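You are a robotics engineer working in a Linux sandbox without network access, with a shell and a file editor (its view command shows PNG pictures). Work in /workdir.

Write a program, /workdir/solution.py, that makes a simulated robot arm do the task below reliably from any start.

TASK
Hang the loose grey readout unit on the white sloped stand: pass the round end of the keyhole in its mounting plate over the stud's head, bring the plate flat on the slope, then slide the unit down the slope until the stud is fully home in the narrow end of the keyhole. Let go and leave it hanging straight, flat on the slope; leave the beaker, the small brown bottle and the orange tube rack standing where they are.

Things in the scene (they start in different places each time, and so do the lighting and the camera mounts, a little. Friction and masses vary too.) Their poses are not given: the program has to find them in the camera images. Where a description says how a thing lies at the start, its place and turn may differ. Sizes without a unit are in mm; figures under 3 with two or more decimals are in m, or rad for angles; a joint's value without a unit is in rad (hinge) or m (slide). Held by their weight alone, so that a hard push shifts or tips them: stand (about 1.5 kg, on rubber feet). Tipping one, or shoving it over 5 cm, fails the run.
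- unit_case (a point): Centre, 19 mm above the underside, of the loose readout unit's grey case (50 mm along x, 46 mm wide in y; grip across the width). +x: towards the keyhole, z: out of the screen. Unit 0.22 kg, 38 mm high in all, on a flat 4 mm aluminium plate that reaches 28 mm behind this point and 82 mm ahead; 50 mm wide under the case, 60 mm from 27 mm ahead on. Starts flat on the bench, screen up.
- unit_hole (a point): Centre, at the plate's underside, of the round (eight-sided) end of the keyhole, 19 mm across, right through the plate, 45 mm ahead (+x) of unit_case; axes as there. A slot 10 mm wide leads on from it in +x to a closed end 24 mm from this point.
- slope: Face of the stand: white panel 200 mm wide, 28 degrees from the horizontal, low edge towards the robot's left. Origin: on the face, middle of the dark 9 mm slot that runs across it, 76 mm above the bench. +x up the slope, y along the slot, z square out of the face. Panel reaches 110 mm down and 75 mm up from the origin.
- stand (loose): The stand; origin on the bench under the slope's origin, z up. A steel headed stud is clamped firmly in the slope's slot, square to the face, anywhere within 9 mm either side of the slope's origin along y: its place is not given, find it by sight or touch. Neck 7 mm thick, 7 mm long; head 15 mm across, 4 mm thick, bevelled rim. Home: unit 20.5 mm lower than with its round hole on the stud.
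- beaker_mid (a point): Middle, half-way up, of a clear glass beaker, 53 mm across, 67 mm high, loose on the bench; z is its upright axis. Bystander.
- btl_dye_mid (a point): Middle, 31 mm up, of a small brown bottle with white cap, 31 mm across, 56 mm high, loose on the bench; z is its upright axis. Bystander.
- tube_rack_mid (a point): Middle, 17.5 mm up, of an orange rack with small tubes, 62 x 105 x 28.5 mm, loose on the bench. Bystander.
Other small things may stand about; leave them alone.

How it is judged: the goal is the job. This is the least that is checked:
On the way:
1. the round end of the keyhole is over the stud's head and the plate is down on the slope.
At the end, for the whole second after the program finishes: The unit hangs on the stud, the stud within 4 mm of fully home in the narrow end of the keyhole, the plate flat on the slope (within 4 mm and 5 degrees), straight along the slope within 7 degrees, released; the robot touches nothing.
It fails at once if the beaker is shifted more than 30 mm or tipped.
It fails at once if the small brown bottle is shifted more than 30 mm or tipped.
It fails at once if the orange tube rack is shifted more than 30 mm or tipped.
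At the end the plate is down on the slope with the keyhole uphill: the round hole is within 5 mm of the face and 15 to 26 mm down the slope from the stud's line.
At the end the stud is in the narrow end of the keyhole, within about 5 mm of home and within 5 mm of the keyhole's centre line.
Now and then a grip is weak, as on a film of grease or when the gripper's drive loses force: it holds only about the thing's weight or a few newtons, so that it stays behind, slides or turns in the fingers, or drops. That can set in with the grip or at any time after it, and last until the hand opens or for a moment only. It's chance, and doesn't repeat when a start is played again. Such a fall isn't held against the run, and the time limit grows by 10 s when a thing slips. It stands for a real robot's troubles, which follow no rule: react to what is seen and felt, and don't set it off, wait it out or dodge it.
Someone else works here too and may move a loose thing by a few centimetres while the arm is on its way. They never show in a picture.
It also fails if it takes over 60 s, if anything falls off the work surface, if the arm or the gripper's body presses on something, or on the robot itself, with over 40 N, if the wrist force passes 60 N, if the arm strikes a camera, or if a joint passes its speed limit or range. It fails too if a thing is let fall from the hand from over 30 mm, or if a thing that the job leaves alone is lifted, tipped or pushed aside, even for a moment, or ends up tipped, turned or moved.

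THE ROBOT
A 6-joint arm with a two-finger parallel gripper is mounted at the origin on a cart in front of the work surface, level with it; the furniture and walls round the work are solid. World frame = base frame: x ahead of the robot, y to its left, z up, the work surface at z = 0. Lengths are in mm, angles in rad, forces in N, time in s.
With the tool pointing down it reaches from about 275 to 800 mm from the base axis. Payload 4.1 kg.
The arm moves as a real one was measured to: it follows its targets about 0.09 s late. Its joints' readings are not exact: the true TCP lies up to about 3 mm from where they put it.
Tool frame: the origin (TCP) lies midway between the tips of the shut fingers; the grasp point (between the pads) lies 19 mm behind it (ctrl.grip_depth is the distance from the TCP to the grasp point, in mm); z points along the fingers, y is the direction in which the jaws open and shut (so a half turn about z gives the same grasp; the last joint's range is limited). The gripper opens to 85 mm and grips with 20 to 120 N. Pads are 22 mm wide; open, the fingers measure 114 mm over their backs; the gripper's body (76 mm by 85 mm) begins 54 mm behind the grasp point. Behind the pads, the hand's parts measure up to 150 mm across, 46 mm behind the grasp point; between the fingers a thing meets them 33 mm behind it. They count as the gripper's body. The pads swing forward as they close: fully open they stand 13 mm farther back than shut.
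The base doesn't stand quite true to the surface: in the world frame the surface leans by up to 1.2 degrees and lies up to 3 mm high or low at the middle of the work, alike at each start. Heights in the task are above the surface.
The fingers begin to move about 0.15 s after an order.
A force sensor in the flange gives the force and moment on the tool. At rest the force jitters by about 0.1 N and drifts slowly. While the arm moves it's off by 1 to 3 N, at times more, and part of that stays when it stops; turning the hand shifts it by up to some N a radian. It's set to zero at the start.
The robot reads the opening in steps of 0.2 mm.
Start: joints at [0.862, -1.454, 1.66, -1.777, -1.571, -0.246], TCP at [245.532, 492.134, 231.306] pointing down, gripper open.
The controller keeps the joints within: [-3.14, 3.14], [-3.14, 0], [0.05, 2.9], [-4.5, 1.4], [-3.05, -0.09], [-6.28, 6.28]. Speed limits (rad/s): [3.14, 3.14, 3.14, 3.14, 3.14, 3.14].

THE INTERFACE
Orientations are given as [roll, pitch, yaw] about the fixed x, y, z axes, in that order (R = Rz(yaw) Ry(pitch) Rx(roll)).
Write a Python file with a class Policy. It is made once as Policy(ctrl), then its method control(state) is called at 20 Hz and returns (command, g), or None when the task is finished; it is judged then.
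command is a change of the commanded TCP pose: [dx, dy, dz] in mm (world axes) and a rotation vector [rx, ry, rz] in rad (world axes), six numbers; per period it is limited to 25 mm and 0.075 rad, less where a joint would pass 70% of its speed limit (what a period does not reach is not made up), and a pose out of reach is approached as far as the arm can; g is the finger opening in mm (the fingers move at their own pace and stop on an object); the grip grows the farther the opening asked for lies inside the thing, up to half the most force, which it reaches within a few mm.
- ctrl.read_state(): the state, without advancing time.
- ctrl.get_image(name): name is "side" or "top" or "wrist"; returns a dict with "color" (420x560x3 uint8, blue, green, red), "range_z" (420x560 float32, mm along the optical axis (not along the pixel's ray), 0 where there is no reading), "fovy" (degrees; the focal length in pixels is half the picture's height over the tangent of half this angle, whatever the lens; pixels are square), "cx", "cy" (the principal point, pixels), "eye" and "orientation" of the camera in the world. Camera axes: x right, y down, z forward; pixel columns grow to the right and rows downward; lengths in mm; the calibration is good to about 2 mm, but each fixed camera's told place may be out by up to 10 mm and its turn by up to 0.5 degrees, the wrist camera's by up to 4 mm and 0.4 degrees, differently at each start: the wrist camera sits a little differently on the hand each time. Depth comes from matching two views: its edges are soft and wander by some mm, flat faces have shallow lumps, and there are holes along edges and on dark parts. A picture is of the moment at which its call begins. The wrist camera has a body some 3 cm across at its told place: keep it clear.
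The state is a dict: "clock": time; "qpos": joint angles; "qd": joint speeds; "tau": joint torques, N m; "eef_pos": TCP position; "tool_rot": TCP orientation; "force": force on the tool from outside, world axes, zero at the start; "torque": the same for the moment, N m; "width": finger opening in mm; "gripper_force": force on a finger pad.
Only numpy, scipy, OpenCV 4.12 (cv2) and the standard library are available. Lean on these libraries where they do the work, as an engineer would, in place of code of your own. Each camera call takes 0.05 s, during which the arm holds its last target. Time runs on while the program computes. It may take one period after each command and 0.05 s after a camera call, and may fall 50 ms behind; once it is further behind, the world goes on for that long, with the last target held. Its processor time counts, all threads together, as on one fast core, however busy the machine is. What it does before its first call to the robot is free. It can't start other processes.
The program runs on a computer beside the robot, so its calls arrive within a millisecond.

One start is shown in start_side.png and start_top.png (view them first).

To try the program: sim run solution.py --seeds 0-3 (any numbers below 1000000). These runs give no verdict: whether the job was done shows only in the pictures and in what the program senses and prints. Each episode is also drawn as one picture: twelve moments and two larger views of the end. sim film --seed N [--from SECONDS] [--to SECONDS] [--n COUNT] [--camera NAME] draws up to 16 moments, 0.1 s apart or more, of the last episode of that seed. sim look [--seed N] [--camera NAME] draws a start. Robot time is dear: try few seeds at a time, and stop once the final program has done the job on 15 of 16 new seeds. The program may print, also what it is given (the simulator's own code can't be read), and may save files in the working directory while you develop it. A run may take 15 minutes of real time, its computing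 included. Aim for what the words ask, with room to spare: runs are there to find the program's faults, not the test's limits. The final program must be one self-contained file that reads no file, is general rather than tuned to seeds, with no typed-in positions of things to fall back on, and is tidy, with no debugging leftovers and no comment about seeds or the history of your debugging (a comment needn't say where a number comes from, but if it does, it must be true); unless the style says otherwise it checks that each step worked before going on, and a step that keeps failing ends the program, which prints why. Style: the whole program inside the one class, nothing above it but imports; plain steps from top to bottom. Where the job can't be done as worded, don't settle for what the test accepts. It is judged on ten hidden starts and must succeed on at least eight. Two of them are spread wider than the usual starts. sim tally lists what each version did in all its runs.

View /workdir/start_side.png

View /workdir/start_top.png

```bash
cd /workdir; ls -la; sim --help; sim run --help; sim look --help; sim film --help; nproc; python3 -c "import cv2,scipy,numpy;print(cv2.__version__,scipy.__version__,numpy.__version__)"; python3 -c "import matplotlib"
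```

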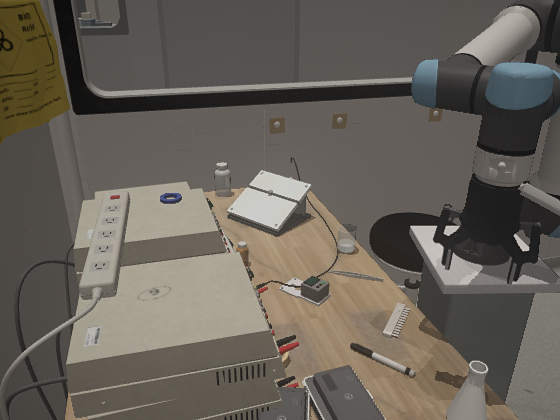

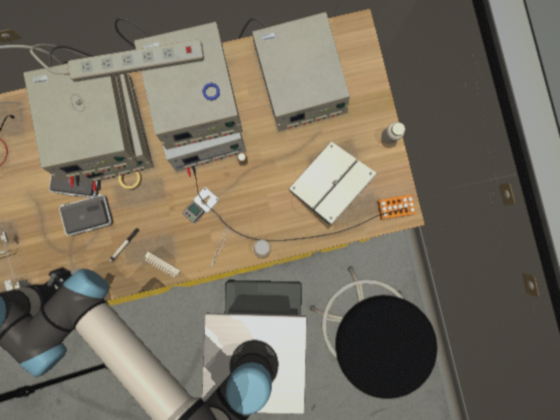

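```text
total 580
drwxr-xr-x  3 agent agent   4096 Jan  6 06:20 .
drwxr-xr-x 23 root  root    4096 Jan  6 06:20 ..
drwxr-xr-x  2 agent agent   4096 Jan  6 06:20 pics
-rw-r--r--  1 agent agent 280230 Jan  1  1970 start_side.png
-rw-r--r--  1 agent agent 298850 Jan  1  1970 start_top.png
usage: sim [-h] {run,look,film,tally} ...

positional arguments:
  {run,look,film,tally}

options:
  -h, --help            show this help message and exit
usage: sim run [-h] [--seeds SEEDS] [--film] program

positional arguments:
  program

options:
  -h, --help     show this help message and exit
  --seeds SEEDS
  --film
usage: sim look [-h] [--seed SEED] [--camera CAMERA]

options:
  -h, --help       show this help message and exit
  --seed SEED
  --camera CAMERA
usage: sim film [-h] [--seed SEED] [--from START] [--to STOP] [--n N]
                [--camera CAMERA]

options:
  -h, --help       show this help message and exit
  --seed SEED
  --from START
  --to STOP
  --n N
  --camera CAMERA
4
4.12.0 1.16.1 2.3.5
Traceback (most recent call last):
  File "<string>", line 1, in <module>
    import matplotlib
ModuleNotFoundError: No module named 'matplotlib'
```

```bash
cd /workdir; for s in 1 2 3 4 5 6; do sim look --seed $s --camera top; done; sim look --seed 1 --camera wrist; sim look --seed 1; ls pics; sim tally
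```

```text
picture: /workdir/pics/look_1.png
picture: /workdir/pics/look_2.png
picture: /workdir/pics/look_3.png
picture: /workdir/pics/look_4.png
picture: /workdir/pics/look_5.png
picture: /workdir/pics/look_6.png
picture: /workdir/pics/look_7.png
picture: /workdir/pics/look_8.png
look_1.png
look_2.png
look_3.png
look_4.png
look_5.png
look_6.png
look_7.png
look_8.png
no runs yet
```

```bash
cd /workdir; python3 -c "
import cv2,numpy as np
im=[cv2.imread(f'pics/look_{i}.png') for i in range(1,9)]
print([i.shape for i in im])
cv2.imwrite('m.png',np.vstack([np.hstack(im[:3]),np.hstack(im[3:6])]))
"
```

View /workdir/m.png

View /workdir/pics/look_7.png

```text
[(420, 560, 3), (420, 560, 3), (420, 560, 3), (420, 560, 3), (420, 560, 3), (420, 560, 3), (420, 560, 3), (420, 560, 3)]
```

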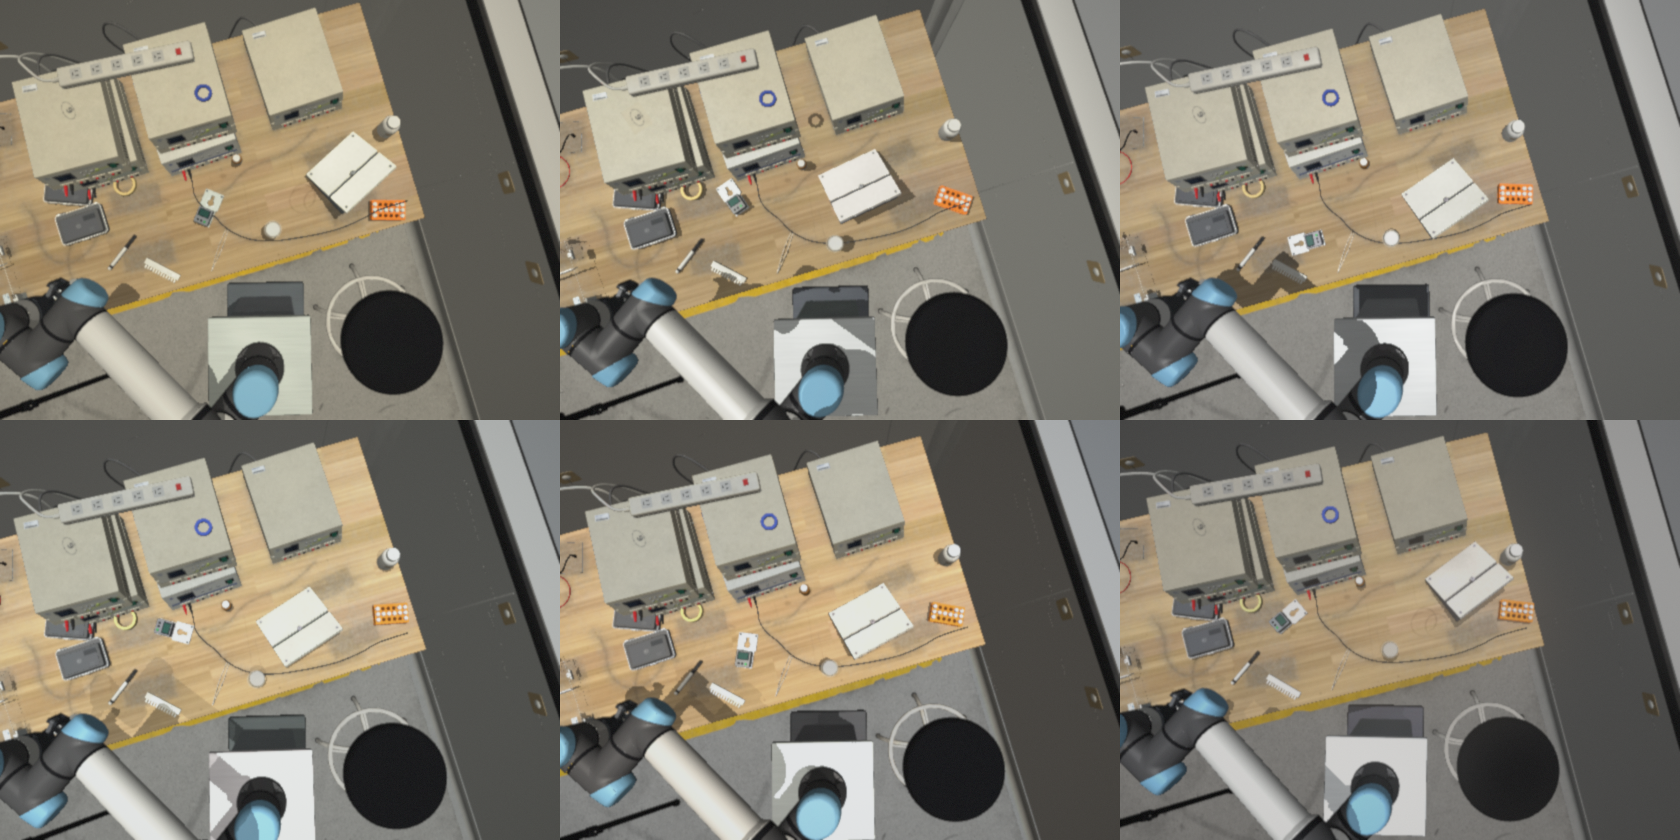

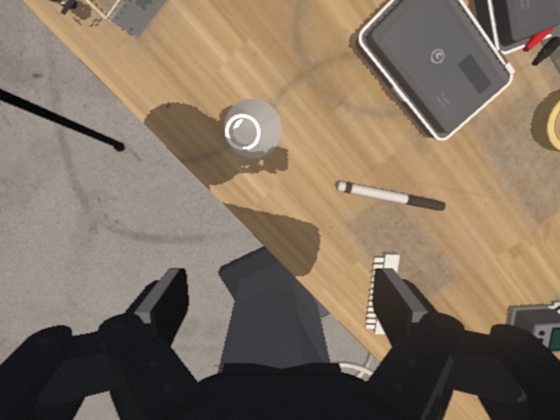

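```bash
cd /workdir; mkdir -p dev d; cat > dev/cap.py <<'E'
import numpy as np, pickle, time, os
class Policy:
    def __init__(s, ctrl):
        s.c=ctrl
    def control(s, st):
        d={n:s.c.get_image(n) for n in ('top','side','wrist')}
        d['st']=st
        k=len([f for f in os.listdir('/workdir/d') if f.startswith('s')])
        pickle.dump(d,open(f'/workdir/d/s{int(abs(d["top"]["eye"][0])*1000)}.pk','wb'))
        print(st, s.c.grip_depth)
        for n in ('top','side','wrist'): print(n,{k:v for k,v in d[n].items() if k not in('color','range_z')})
        return None
E
sim run dev/cap.py --seeds 0-5; ls d
```

```text
seed 0: ran (1.45 s)
  peaks (forces smoothed over 0.04 s; joint_speed as a share of its limit): {'wrist_N': 0.03, 'joint_speed': 0.0}
  printed:
    {'clock': 0.0, 'qpos': array([ 0.861888, -1.453512,  1.660032, -1.777296, -1.5708  , -0.246132]), 'qd': array([ 0.00103697, -0.00017747, -0.00131829, -0.00122518, -0.00017207,
           -0.000253  ]), 'tau': array([-1.30270967e-01, -2.81257767e+01, -2.26330058e+01, -2.50901210e+00,
           -1.65404851e-02,  2.07143090e-03]), 'eef_pos': array([245.52887231, 492.12078394, 231.29665076]), 'tool_rot': array([-3.14159126e+00,  2.06091810e-05,  1.10802000e+00]), 'force': array([0., 0., 0.]), 'torque': array([-7.81701398e-05, -1.09987884e-03,  6.65328149e-04]), 'gripper_force': 0.0, 'width': 85.34} 18.700000000000003
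    top {'fovy': 50.95686728705768, 'cx': 281.5319186514667, 'cy': 204.74618572525736, 'eye': array([ 434.25802191,  -63.00848699, 1385.10534115]), 'orientation': array([-3.07302337,  0.00769292, -1.5709661 ])}
    side {'fovy': 47.06673694047629, 'cx': 285.58423575239055, 'cy': 214.38941743087727, 'eye': array([ 550.59061107, 1114.250888  ,  651.22705379]), 'orientation': array([-2.02429756,  0.00629295,  3.09979577])}
    wrist {'fovy': 68.08192729980728, 'cx': 278.9230063106715, 'cy': 213.38241801909763, 'eye': array([274.57867573, 555.01493031, 373.82045996]), 'orientation': array([ 2.86239594e+00,  3.63507672e-04, -4.63175039e-01])}
seed 1: ran (1.57 s, 0.12 s of it while the program computed)
  peaks (forces smoothed over 0.04 s; joint_speed as a share of its limit): {'wrist_N': 0.03, 'joint_speed': 0.0}
  printed:
    {'clock': 0.0, 'qpos': array([ 0.8619  , -1.453488,  1.660008, -1.777308, -1.5708  , -0.246096]), 'qd': array([-0.00011121,  0.00063192, -0.0010734 , -0.00060325,  0.00302296,
            0.00119574]), 'tau': array([-1.29140766e-01, -2.81326110e+01, -2.26304263e+01, -2.50823811e+00,
           -1.07812355e-02,  4.84011270e-03]), 'eef_pos': array([245.53169718, 492.13391008, 231.29665703]), 'tool_rot': array([3.14159112e+00, 8.97078027e-06, 1.10799600e+00]), 'force': array([0., 0., 0.]), 'torque': array([0.01274822, 0.00849832, 0.00480367]), 'gripper_force': 0.0, 'width': 85.34} 18.700000000000003
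    top {'fovy': 50.95686728705768, 'cx': 281.5319186514667, 'cy': 204.74618572525736, 'eye': array([ 429.06729288,  -72.1202825 , 1377.37711897]), 'orientation': array([-3.09737736,  0.00589532, -1.58995602])}
    side {'fovy': 47.06673694047629, 'cx': 285.58423575239055, 'cy': 214.38941743087727, 'eye': array([ 568.34561339, 1118.61474796,  674.90458817]), 'orientation': array([-2.04029907e+00,  2.98722529e-03,  3.08314808e+00])}
    wrist {'fovy': 68.08192729980728, 'cx': 278.9230063106715, 'cy': 213.38241801909763, 'eye': array([274.57836087, 555.01503217, 373.81610704]), 'orientation': array([ 2.86239613e+00,  3.63315782e-04, -4.63175247e-01])}
seed 2: ran (1.56 s, 0.11 s of it while the program computed)
  peaks (forces smoothed over 0.04 s; joint_speed as a share of its limit): {'wrist_N': 0.03, 'joint_speed': 0.0}
  printed:
    {'clock': 0.0, 'qpos': array([ 0.861924, -1.453488,  1.66002 , -1.777296, -1.570812, -0.246072]), 'qd': array([-3.18265188e-04, -4.04725789e-04,  1.40029096e-03,  6.49134804e-05,
            2.21843484e-03, -1.47386886e-03]), 'tau': array([-1.30252244e-01, -2.81372051e+01, -2.26332095e+01, -2.50911600e+00,
           -1.60675734e-02, -3.76754293e-03]), 'eef_pos': array([245.51747691, 492.13195382, 231.28965316]), 'tool_rot': array([3.14158533e+00, 3.51709395e-05, 1.10799600e+00]), 'force': array([0., 0., 0.]), 'torque': array([-0.0001957 ,  0.00185204,  0.00139661]), 'gripper_force': 0.0, 'width': 85.34} 18.700000000000003
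    top {'fovy': 50.95686728705768, 'cx': 281.5319186514667, 'cy': 204.74618572525736, 'eye': array([ 418.93173326,  -81.85588222, 1410.65555324]), 'orientation': array([-3.07406561,  0.01487435, -1.60085853])}
    side {'fovy': 47.06673694047629, 'cx': 285.58423575239055, 'cy': 214.38941743087727, 'eye': array([ 574.52038685, 1116.06410183,  670.66019134]), 'orientation': array([-2.04165776,  0.02117418,  3.0942684 ])}
    wrist {'fovy': 68.08192729980728, 'cx': 278.9230063106715, 'cy': 213.38241801909763, 'eye': array([274.58344773, 555.01771566, 373.81257271]), 'orientation': array([ 2.86239580e+00,  3.63471843e-04, -4.63175217e-01])}
seed 3: ran (1.45 s)
  peaks (forces smoothed over 0.04 s; joint_speed as a share of its limit): {'wrist_N': 0.03, 'joint_speed': 0.0}
  printed:
    {'clock': 0.0, 'qpos': array([ 0.861912, -1.453488,  1.659996, -1.777296, -1.570776, -0.246096]), 'qd': array([-0.0005917 ,  0.00116881,  0.00052615,  0.00039543,  0.00088437,
           -0.00108396]), 'tau': array([-1.34614357e-01, -2.81449236e+01, -2.26343837e+01, -2.50326886e+00,
           -1.36081750e-02, -7.60701570e-04]), 'eef_pos': array([245.52143863, 492.14186012, 231.30126113]), 'tool_rot': array([-3.14157091e+00,  3.12391348e-06,  1.10800800e+00]), 'force': array([0., 0., 0.]), 'torque': array([-0.01003597,  0.00157191,  0.00765067]), 'gripper_force': 0.0, 'width': 85.34} 18.700000000000003
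    top {'fovy': 50.95686728705768, 'cx': 281.5319186514667, 'cy': 204.74618572525736, 'eye': array([ 433.70125975,  -81.97976235, 1404.68914469]), 'orientation': array([-3.08970056,  0.00989881, -1.58316592])}
    side {'fovy': 47.06673694047629, 'cx': 285.58423575239055, 'cy': 214.38941743087727, 'eye': array([ 550.15884276, 1115.41651777,  668.11222448]), 'orientation': array([-2.04218802, -0.02533811,  3.12440497])}
    wrist {'fovy': 68.08192729980728, 'cx': 278.9230063106715, 'cy': 213.38241801909763, 'eye': array([274.5804765 , 555.01598838, 373.81741245]), 'orientation': array([ 2.86239594e+00,  3.63507672e-04, -4.63175039e-01])}
seed 4: ran (1.45 s)
  peaks (forces smoothed over 0.04 s; joint_speed as a share of its limit): {'wrist_N': 0.03, 'joint_speed': 0.0}
  printed:
    {'clock': 0.0, 'qpos': array([ 0.861912, -1.453488,  1.660008, -1.777284, -1.570788, -0.246096]), 'qd': array([ 2.52232653e-05,  7.32403266e-04, -1.27824612e-04, -1.27528032e-03,
            4.46033697e-04,  1.41956489e-04]), 'tau': array([-1.31161165e-01, -2.81412489e+01, -2.26344070e+01, -2.50704919e+00,
           -2.07285627e-02, -2.86531869e-03]), 'eef_pos': array([245.51902959, 492.13401131, 231.29425717]), 'tool_rot': array([-3.14157670e+00,  2.93242485e-05,  1.10800800e+00]), 'force': array([0., 0., 0.]), 'torque': array([ 0.0017803 , -0.00332976,  0.01558163]), 'gripper_force': 0.0, 'width': 85.34} 18.700000000000003
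    top {'fovy': 50.95686728705768, 'cx': 281.5319186514667, 'cy': 204.74618572525736, 'eye': array([ 432.06432249,  -74.44807736, 1372.19780602]), 'orientation': array([-3.07094175,  0.00328671, -1.6063318 ])}
    side {'fovy': 47.06673694047629, 'cx': 285.58423575239055, 'cy': 214.38941743087727, 'eye': array([ 557.17969059, 1118.50178289,  675.60614331]), 'orientation': array([-2.03067539, -0.02975535,  3.12984188])}
    wrist {'fovy': 68.08192729980728, 'cx': 278.9230063106715, 'cy': 213.38241801909763, 'eye': array([274.57610969, 555.0141025 , 373.81558608]), 'orientation': array([ 2.86239594e+00,  3.63507672e-04, -4.63175039e-01])}
seed 5: ran (1.45 s)
  peaks (forces smoothed over 0.04 s; joint_speed as a share of its limit): {'wrist_N': 0.03, 'joint_speed': 0.0}
  printed:
    {'clock': 0.0, 'qpos': array([ 0.861912, -1.453512,  1.660008, -1.77732 , -1.570788, -0.24612 ]), 'qd': array([ 0.00065786,  0.00209154, -0.00046503, -0.00201608,  0.0017241 ,
           -0.0002791 ]), 'tau': array([-1.30645642e-01, -2.81508010e+01, -2.26396272e+01, -2.50464702e+00,
           -2.21273864e-02,  2.41312584e-03]), 'eef_pos': array([245.52436973, 492.14023823, 231.31065892]), 'tool_rot': array([-3.14159132e+00, -2.88680376e-05,  1.10803200e+00]), 'force': array([0., 0., 0.]), 'torque': array([-0.01499562, -0.00527413, -0.00127934]), 'gripper_force': 0.0, 'width': 85.34} 18.700000000000003
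    top {'fovy': 50.95686728705768, 'cx': 281.5319186514667, 'cy': 204.74618572525736, 'eye': array([ 407.82064105,  -75.26763974, 1403.43784454]), 'orientation': array([-3.06408295,  0.00658334, -1.59335577])}
    side {'fovy': 47.06673694047629, 'cx': 285.58423575239055, 'cy': 214.38941743087727, 'eye': array([ 577.06994683, 1108.13567748,  662.88752821]), 'orientation': array([-2.04534306,  0.01683527,  3.07262985])}
    wrist {'fovy': 68.08192729980728, 'cx': 278.9230063106715, 'cy': 213.38241801909763, 'eye': array([274.58399235, 555.01778489, 373.81535902]), 'orientation': array([ 2.86239594e+00,  3.63507672e-04, -4.63175039e-01])}
6 run
s407820.pk
s418931.pk
s429067.pk
s432064.pk
s433701.pk
s434258.pk
```

```bash
cd /workdir; cat > dev/u.py <<'E'
import numpy as np, cv2, pickle, glob
from scipy.spatial.transform import Rotation as Ro
def R(e): return Ro.from_euler('xyz',e).as_matrix()
def cloud(im):
    z=im['range_z']; f=210/np.tan(np.radians(im['fovy'])/2)
    v,u=np.mgrid[:420,:560]
    P=np.dstack([(u-im['cx'])/f*z,(v-im['cy'])/f*z,z])
    return P@R(im['orientation']).T+im['eye']
def hm(z,lo,hi,valid):
    c=cv2.applyColorMap(np.clip((z-lo)/(hi-lo)*255,0,255).astype(np.uint8),cv2.COLORMAP_TURBO); c[~valid]=0; return c
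E
cat > dev/a.py <<'E'
from u import *
rows=[]
for f in sorted(glob.glob('../d/s*.pk'))[:3]:
    d=pickle.load(open(f,'rb'))
    im=d['top'];P=cloud(im)
    a=np.hstack([im['color'][100:290,130:440],hm(P[...,2],-20,130,im['range_z']>0)[100:290,130:440]])
    rows.append(cv2.resize(a,None,fx=2.6,fy=2.6,interpolation=cv2.INTER_NEAREST))
cv2.imwrite('../m.png',np.vstack(rows))
st=d['st'];Rt=R(st['tool_rot']);w=d['wrist']
print(Rt.T@(w['eye']-st['eef_pos']),Rt.T@R(w['orientation']))
P=cloud(w);cv2.imwrite('../m2.png',np.hstack([w['color'],hm(P[...,2],-10,30,w['range_z']>0)]))
E
cd dev; python3 a.py
```

View /workdir/m.png

View /workdir/m2.png

```text
[  69.23315911   -2.08228791 -142.52007429] [[-3.74916511e-04 -9.61279616e-01 -2.75574597e-01]
 [ 9.99999863e-01 -2.59855340e-04 -4.54043367e-04]
 [ 3.64853103e-04 -2.75574730e-01  9.61279582e-01]]
```

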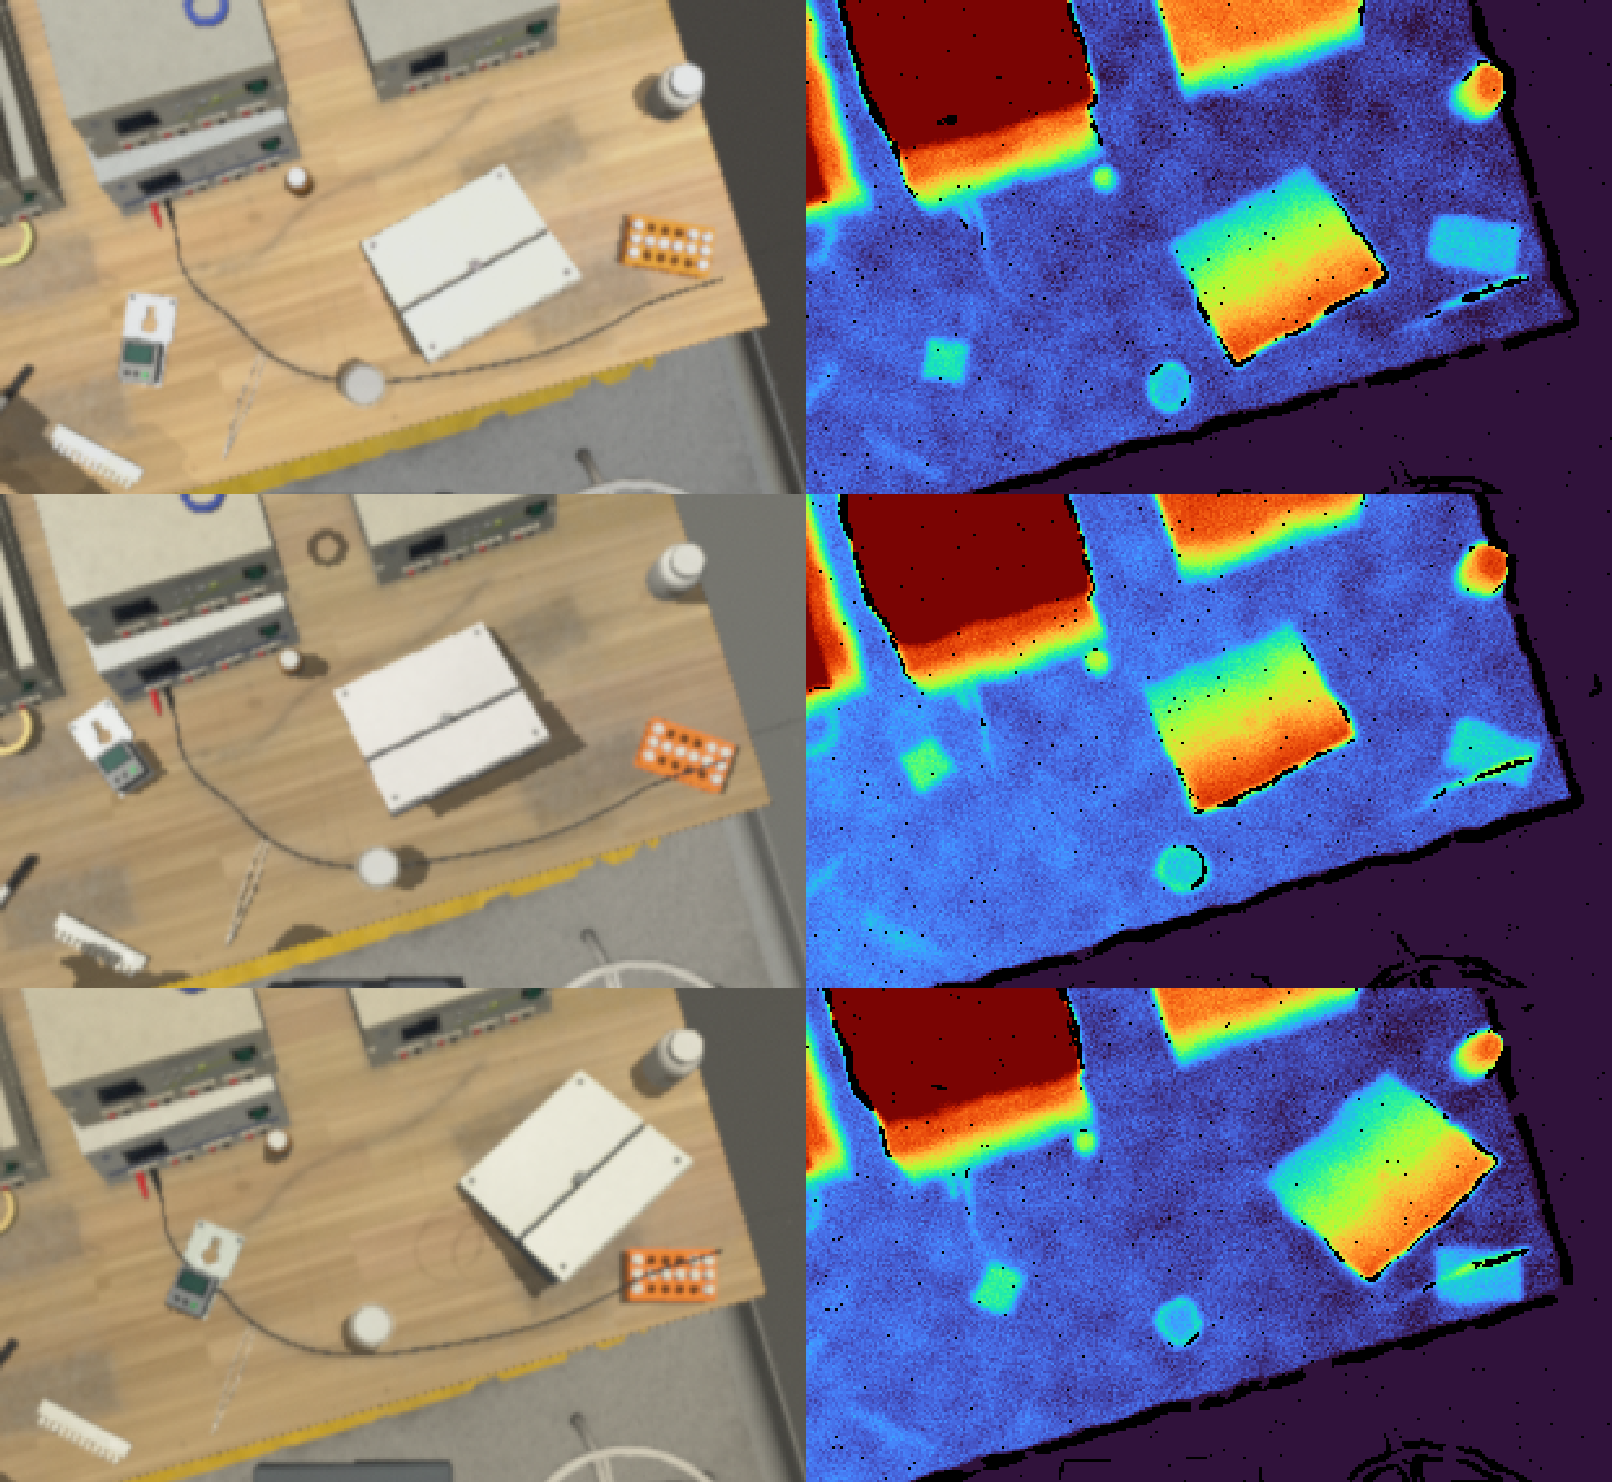

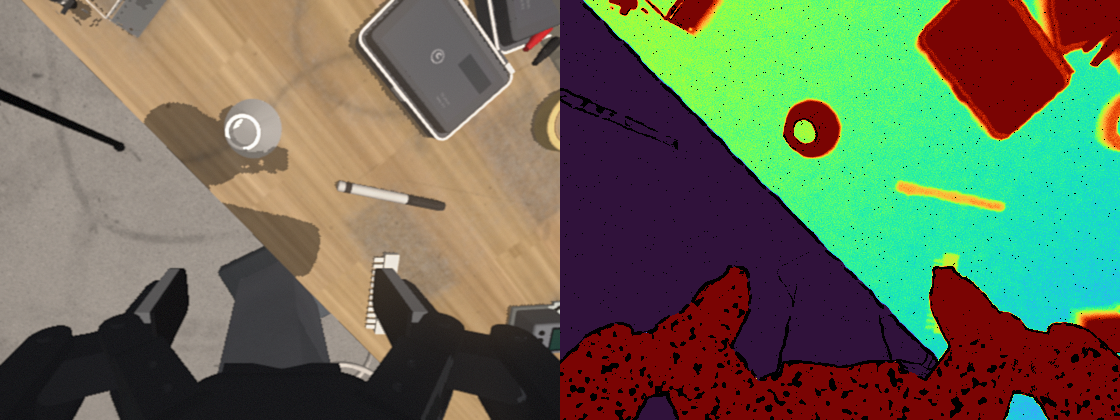

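```bash
cd /workdir; cat > dev/base.py <<'E'
import cv2
import numpy as np
from scipy.spatial.transform import Rotation


class Base:
    def __init__(self, ctrl):
        self.ctrl = ctrl
        self.opening = 85.0
        self.steps = self.run()
        self.pos = None

    def control(self, state):
        self.state = state
        if self.pos is None:
            self.pos, self.rot = self.tcp()
        return next(self.steps, None)

    def tcp(self):
        return np.array(self.state['eef_pos']), Rotation.from_euler('xyz', self.state['tool_rot']).as_matrix()

    def command(self, pos, rot):
        d = np.r_[pos - self.pos, Rotation.from_matrix(rot @ self.rot.T).as_rotvec()]
        self.pos, self.rot = pos, rot
        return d, self.opening

    def wait(self, t):
        for _ in range(round(t * 20)):
            yield np.zeros(6), self.opening

    def move(self, pos, rot, speed=250, turn=0.9):
        p0, r0 = self.pos, self.rot
        rv = Rotation.from_matrix(rot @ r0.T).as_rotvec()
        n = int(20 * 1.5 * max(np.linalg.norm(pos - p0) / speed, np.linalg.norm(rv) / turn, 0.2)) + 1
        for k in range(1, n + 1):
            s = k / n; s = s * s * (3 - 2 * s)
            yield self.command(p0 + s * (pos - p0), Rotation.from_rotvec(s * rv).as_matrix() @ r0)

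    def cloud(self, im):
        z = im['range_z']; f = 210 / np.tan(np.radians(im['fovy']) / 2)
        v, u = np.mgrid[:420, :560]
        P = np.dstack([(u - im['cx']) / f * z, (v - im['cy']) / f * z, z])
        return P @ Rotation.from_euler('xyz', im['orientation']).as_matrix().T + im['eye']

    def plane(self, pts, tols):
        keep = pts
        for tol in tols:
            c = keep.mean(0); n = np.linalg.eigh(np.cov(keep.T))[1][:, 0]; n = n * np.sign(n[2])
            keep = pts[np.abs((pts - c) @ n) < tol]
        return c, n

    def coarse(self, im):
        P = self.cloud(im); ok = im['range_z'] > 0
        r = np.hypot(P[..., 0], P[..., 1])
        work = ok & (P[..., 0] > 250) & (r < 850)
        c, n = self.plane(P[work & (np.abs(P[..., 2]) < 25)][::5], (10, 6, 5, 5))
        H = cv2.medianBlur(np.where(ok, (P - c) @ n, 0).astype(np.float32), 3)
        hsv = cv2.cvtColor(im['color'], cv2.COLOR_BGR2HSV)
        pale = hsv[..., 1] < 50
        m = cv2.morphologyEx((work & (H > 18)).astype(np.uint8), cv2.MORPH_CLOSE, np.ones((2, 2)))
        m = cv2.morphologyEx(m, cv2.MORPH_OPEN, np.ones((5, 5)))
        k, lab = cv2.connectedComponents(m)
        units = []; stands = []
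        for i in range(1, k):
            s = (lab == i) & ok; p = P[s]
            (x, y), (a, b), ang = cv2.minAreaRect(p[:, :2].astype(np.float32))
            top = np.percentile(H[s], 75)
            if 35 < min(a, b) and max(a, b) < 70 and 27 < top < 45:
                best = []
                for yaw in np.radians(np.arange(0, 360, 5)):
                    dx = (P[..., 0] - x) * np.cos(yaw) + (P[..., 1] - y) * np.sin(yaw)
                    dy = -(P[..., 0] - x) * np.sin(yaw) + (P[..., 1] - y) * np.cos(yaw)
                    best.append((pale[ok & (dx > 32) & (dx < 80) & (abs(dy) < 30)].mean(), yaw))
                units.append((*max(best), x, y, top))
            if 120 < min(a, b) and max(a, b) < 330:
                cc, nn = self.plane(p, (15, 8, 6))
                if 22 < np.degrees(np.arccos(nn[2])) < 34: stands.append((cc, nn))
        return c, n, sorted(units)[::-1], stands
E
cat > dev/a.py <<'E'
from u import *
from base import Base
np.set_printoptions(precision=3,suppress=True)
b=Base.__new__(Base)
for f in sorted(glob.glob('../d/s*.pk')):
    d=pickle.load(open(f,'rb'))
    c,n,u,s=b.coarse(d['top']);print(f,c,n,'\n',np.array(u),s)
P=cloud(d['top']);print(P[100,200],P[110,80],P[70,300],P[160,210])
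E
cd dev; python3 a.py
```

```text
../d/s407820.pk [495.    120.302  -6.555] [ 0.006 -0.009  1.   ] 
 [[  0.878   6.196 415.972 240.478  35.619]
 [  0.004   4.887 375.774 -27.802  27.865]] [(array([ 523.301, -154.694,   63.006]), array([0.418, 0.216, 0.882]))]
../d/s418931.pk [499.163 105.3     0.681] [-0.    -0.013  1.   ] 
 [[  0.906   0.611 524.731 268.639  37.908]
 [  0.047   5.585 387.501 -33.488  28.211]] [(array([ 569.224, -118.541,   69.529]), array([0.435, 0.18 , 0.882]))]
../d/s429067.pk [484.064 138.401  -4.288] [ 0.003 -0.016  1.   ] 
 [[  0.846   5.934 458.382 172.575  39.241]
 [  0.      6.196 416.786 -40.145  28.835]] [(array([ 584.3  , -271.622,   59.058]), array([0.348, 0.292, 0.891]))]
../d/s432064.pk [489.015 115.764  -7.907] [ 0.005 -0.011  1.   ] 
 [[  0.875   4.451 529.265 287.61   36.738]
 [  0.      6.196 362.916   6.048  28.884]] [(array([ 520.411, -122.325,   59.721]), array([0.414, 0.22 , 0.883]))]
../d/s433701.pk [498.125 116.263   7.263] [ 0.004 -0.004  1.   ] 
 [[  0.933   1.745 397.501 206.405  37.822]
 [  0.      6.196 402.264 -38.502  30.199]] [(array([ 523.018, -196.886,   75.761]), array([0.385, 0.249, 0.888]))]
../d/s434258.pk [487.596 132.874   3.123] [ 0.003 -0.01   1.   ] 
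 [[  0.905   6.196 497.701 172.321  40.121]
 [  0.014   3.665 443.461   7.478  31.008]] [(array([ 637.886, -257.797,   69.068]), array([0.431, 0.169, 0.886]))]
[798.591 166.431 217.135] [772.528 492.411 214.786] [ 924.085 -108.189  103.982] [656.692 159.506  89.3  ]
```

```bash
cd /workdir; cat > dev/k.py <<'E'
from u import *
from scipy.optimize import least_squares
np.set_printoptions(precision=3,suppress=True)
def fk(q,L=0,all=False):
    T=np.diag([-1.,-1,1,1]);o=[]
    for t,d,a,al in zip(q,[162.5,0,0,133.3,99.7,99.6+L],[0,-425,-392.2,0,0,0],[np.pi/2,0,0,np.pi/2,-np.pi/2,0]):
        c,s,ca,sa=np.cos(t),np.sin(t),np.cos(al),np.sin(al)
        T=T@np.array([[c,-s*ca,s*sa,a*c],[s,c*ca,-c*sa,a*s],[0,sa,ca,d],[0,0,0,1]]);o.append(T[:3,3])
    return (T,o) if all else T
q0=np.array([0.861888, -1.453512,  1.660032, -1.777296, -1.5708  , -0.246132])
T=fk(q0);print(T,R([np.pi,0,1.108]));L=T[2,3]-231.3;print(L)
for p in([520,-150],[584,-271],[638,-258],[680,-300],[700,-200]):
  for az in (20,40):
    for lean in (28,14,8,0):
        d=np.array([np.cos(np.radians(az)),np.sin(np.radians(az)),0]);l=np.radians(lean)
        z=-(d*np.sin(l)+[0,0,np.cos(l)])
        tp=np.r_[p,110]+d*55
        def f(q):
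            T=fk(np.r_[q,0],L);return np.r_[T[:3,3]-tp,300*(T[:3,2]-z)]
        r=least_squares(f,[-.5,-1.2,1.4,-1.7,-1.57]);print(p,az,lean,r.x,round(r.cost,1))
E
cd dev; python3 k.py
```

```text
[[  0.895  -0.446  -0.    245.994]
 [ -0.446  -0.895  -0.    491.589]
 [ -0.      0.     -1.    404.556]
 [  0.      0.      0.      1.   ]] [[ 0.446  0.895  0.   ]
 [ 0.895 -0.446 -0.   ]
 [ 0.     0.    -1.   ]]
173.25564579953488
[520, -150] 20 28 [-0.318 -1.015  1.364 -1.524 -1.865] 0.0
[520, -150] 20 14 [-0.379 -1.154  1.569 -1.802 -1.732] 0.0
[520, -150] 20 8 [-0.409 -1.207  1.653 -1.916 -1.667] 0.0
[520, -150] 20 0 [-0.455 -1.27   1.763 -2.064 -1.571] 0.0
[520, -150] 40 28 [-0.252 -1.096  1.517 -1.692 -1.963] 0.0
[520, -150] 40 14 [-0.335 -1.207  1.662 -1.899 -1.78 ] 0.0
[520, -150] 40 8 [-0.376 -1.249  1.722 -1.977 -1.693] 0.0
[520, -150] 40 0 [-0.436 -1.298  1.8   -2.073 -1.571] 0.0
[584, -271] 20 28 [-0.44  -0.801  1.011 -1.422 -1.91 ] 0.0
[584, -271] 20 14 [-0.5   -0.944  1.244 -1.707 -1.753] 0.0
[584, -271] 20 8 [-0.53  -0.997  1.335 -1.82  -1.678] 0.0
[584, -271] 20 0 [-0.574 -1.058  1.45  -1.963 -1.571] 0.0
[584, -271] 40 28 [-0.39  -0.914  1.237 -1.651 -2.   ] 0.0
[584, -271] 40 14 [-0.469 -1.013  1.374 -1.834 -1.795] 0.0
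[584, -271] 40 8 [-0.507 -1.049  1.43  -1.901 -1.701] 0.0
[584, -271] 40 0 [-0.561 -1.091  1.501 -1.982 -1.571] 0.0
[638, -258] 20 28 [-0.397 -0.648  0.73  -1.28  -1.895] 0.0
[638, -258] 20 14 [-0.452 -0.823  1.034 -1.61  -1.745] 0.0
[638, -258] 20 8 [-0.479 -0.883  1.144 -1.737 -1.673] 0.0
[638, -258] 20 0 [-0.517 -0.952  1.279 -1.897 -1.571] 0.0
[638, -258] 40 28 [-0.348 -0.785  1.007 -1.532 -1.989] 0.0
[638, -258] 40 14 [-0.42  -0.898  1.18  -1.745 -1.79 ] 0.0
[638, -258] 40 8 [-0.455 -0.939  1.248 -1.823 -1.698] 0.0
[638, -258] 40 0 [-0.504 -0.986  1.334 -1.919 -1.571] 0.0
[680, -300] 20 28 [-0.423 -0.38   0.21  -1.037 -1.904] 0.0
[680, -300] 20 14 [-0.475 -0.663  0.747 -1.487 -1.749] 0.0
[680, -300] 20 8 [-0.501 -0.737  0.887 -1.628 -1.676] 0.0
[680, -300] 20 0 [-0.538 -0.817  1.047 -1.801 -1.571] 0.0
[680, -300] 40 28 [-0.378 -0.633  0.731 -1.422 -1.997] 0.0
[680, -300] 40 14 [-0.447 -0.761  0.941 -1.649 -1.793] 0.0
[680, -300] 40 8 [-0.479 -0.805  1.019 -1.731 -1.7  ] 0.0
[680, -300] 40 0 [-0.525 -0.856  1.115 -1.83  -1.571] 0.0
[700, -200] 20 28 [-0.308 -0.379  0.199 -0.993 -1.862] 0.0
[700, -200] 20 14 [-0.354 -0.682  0.777 -1.478 -1.728] 0.0
[700, -200] 20 8 [-0.377 -0.76   0.926 -1.632 -1.663] 0.0
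[700, -200] 20 0 [-0.41  -0.845  1.096 -1.822 -1.571] 0.0
[700, -200] 40 28 [-0.256 -0.615  0.685 -1.343 -1.964] 0.0
[700, -200] 40 14 [-0.32  -0.767  0.945 -1.619 -1.778] 0.0
[700, -200] 40 8 [-0.351 -0.819  1.039 -1.721 -1.692] 0.0
[700, -200] 40 0 [-0.395 -0.878  1.154 -1.847 -1.571] 0.0
```

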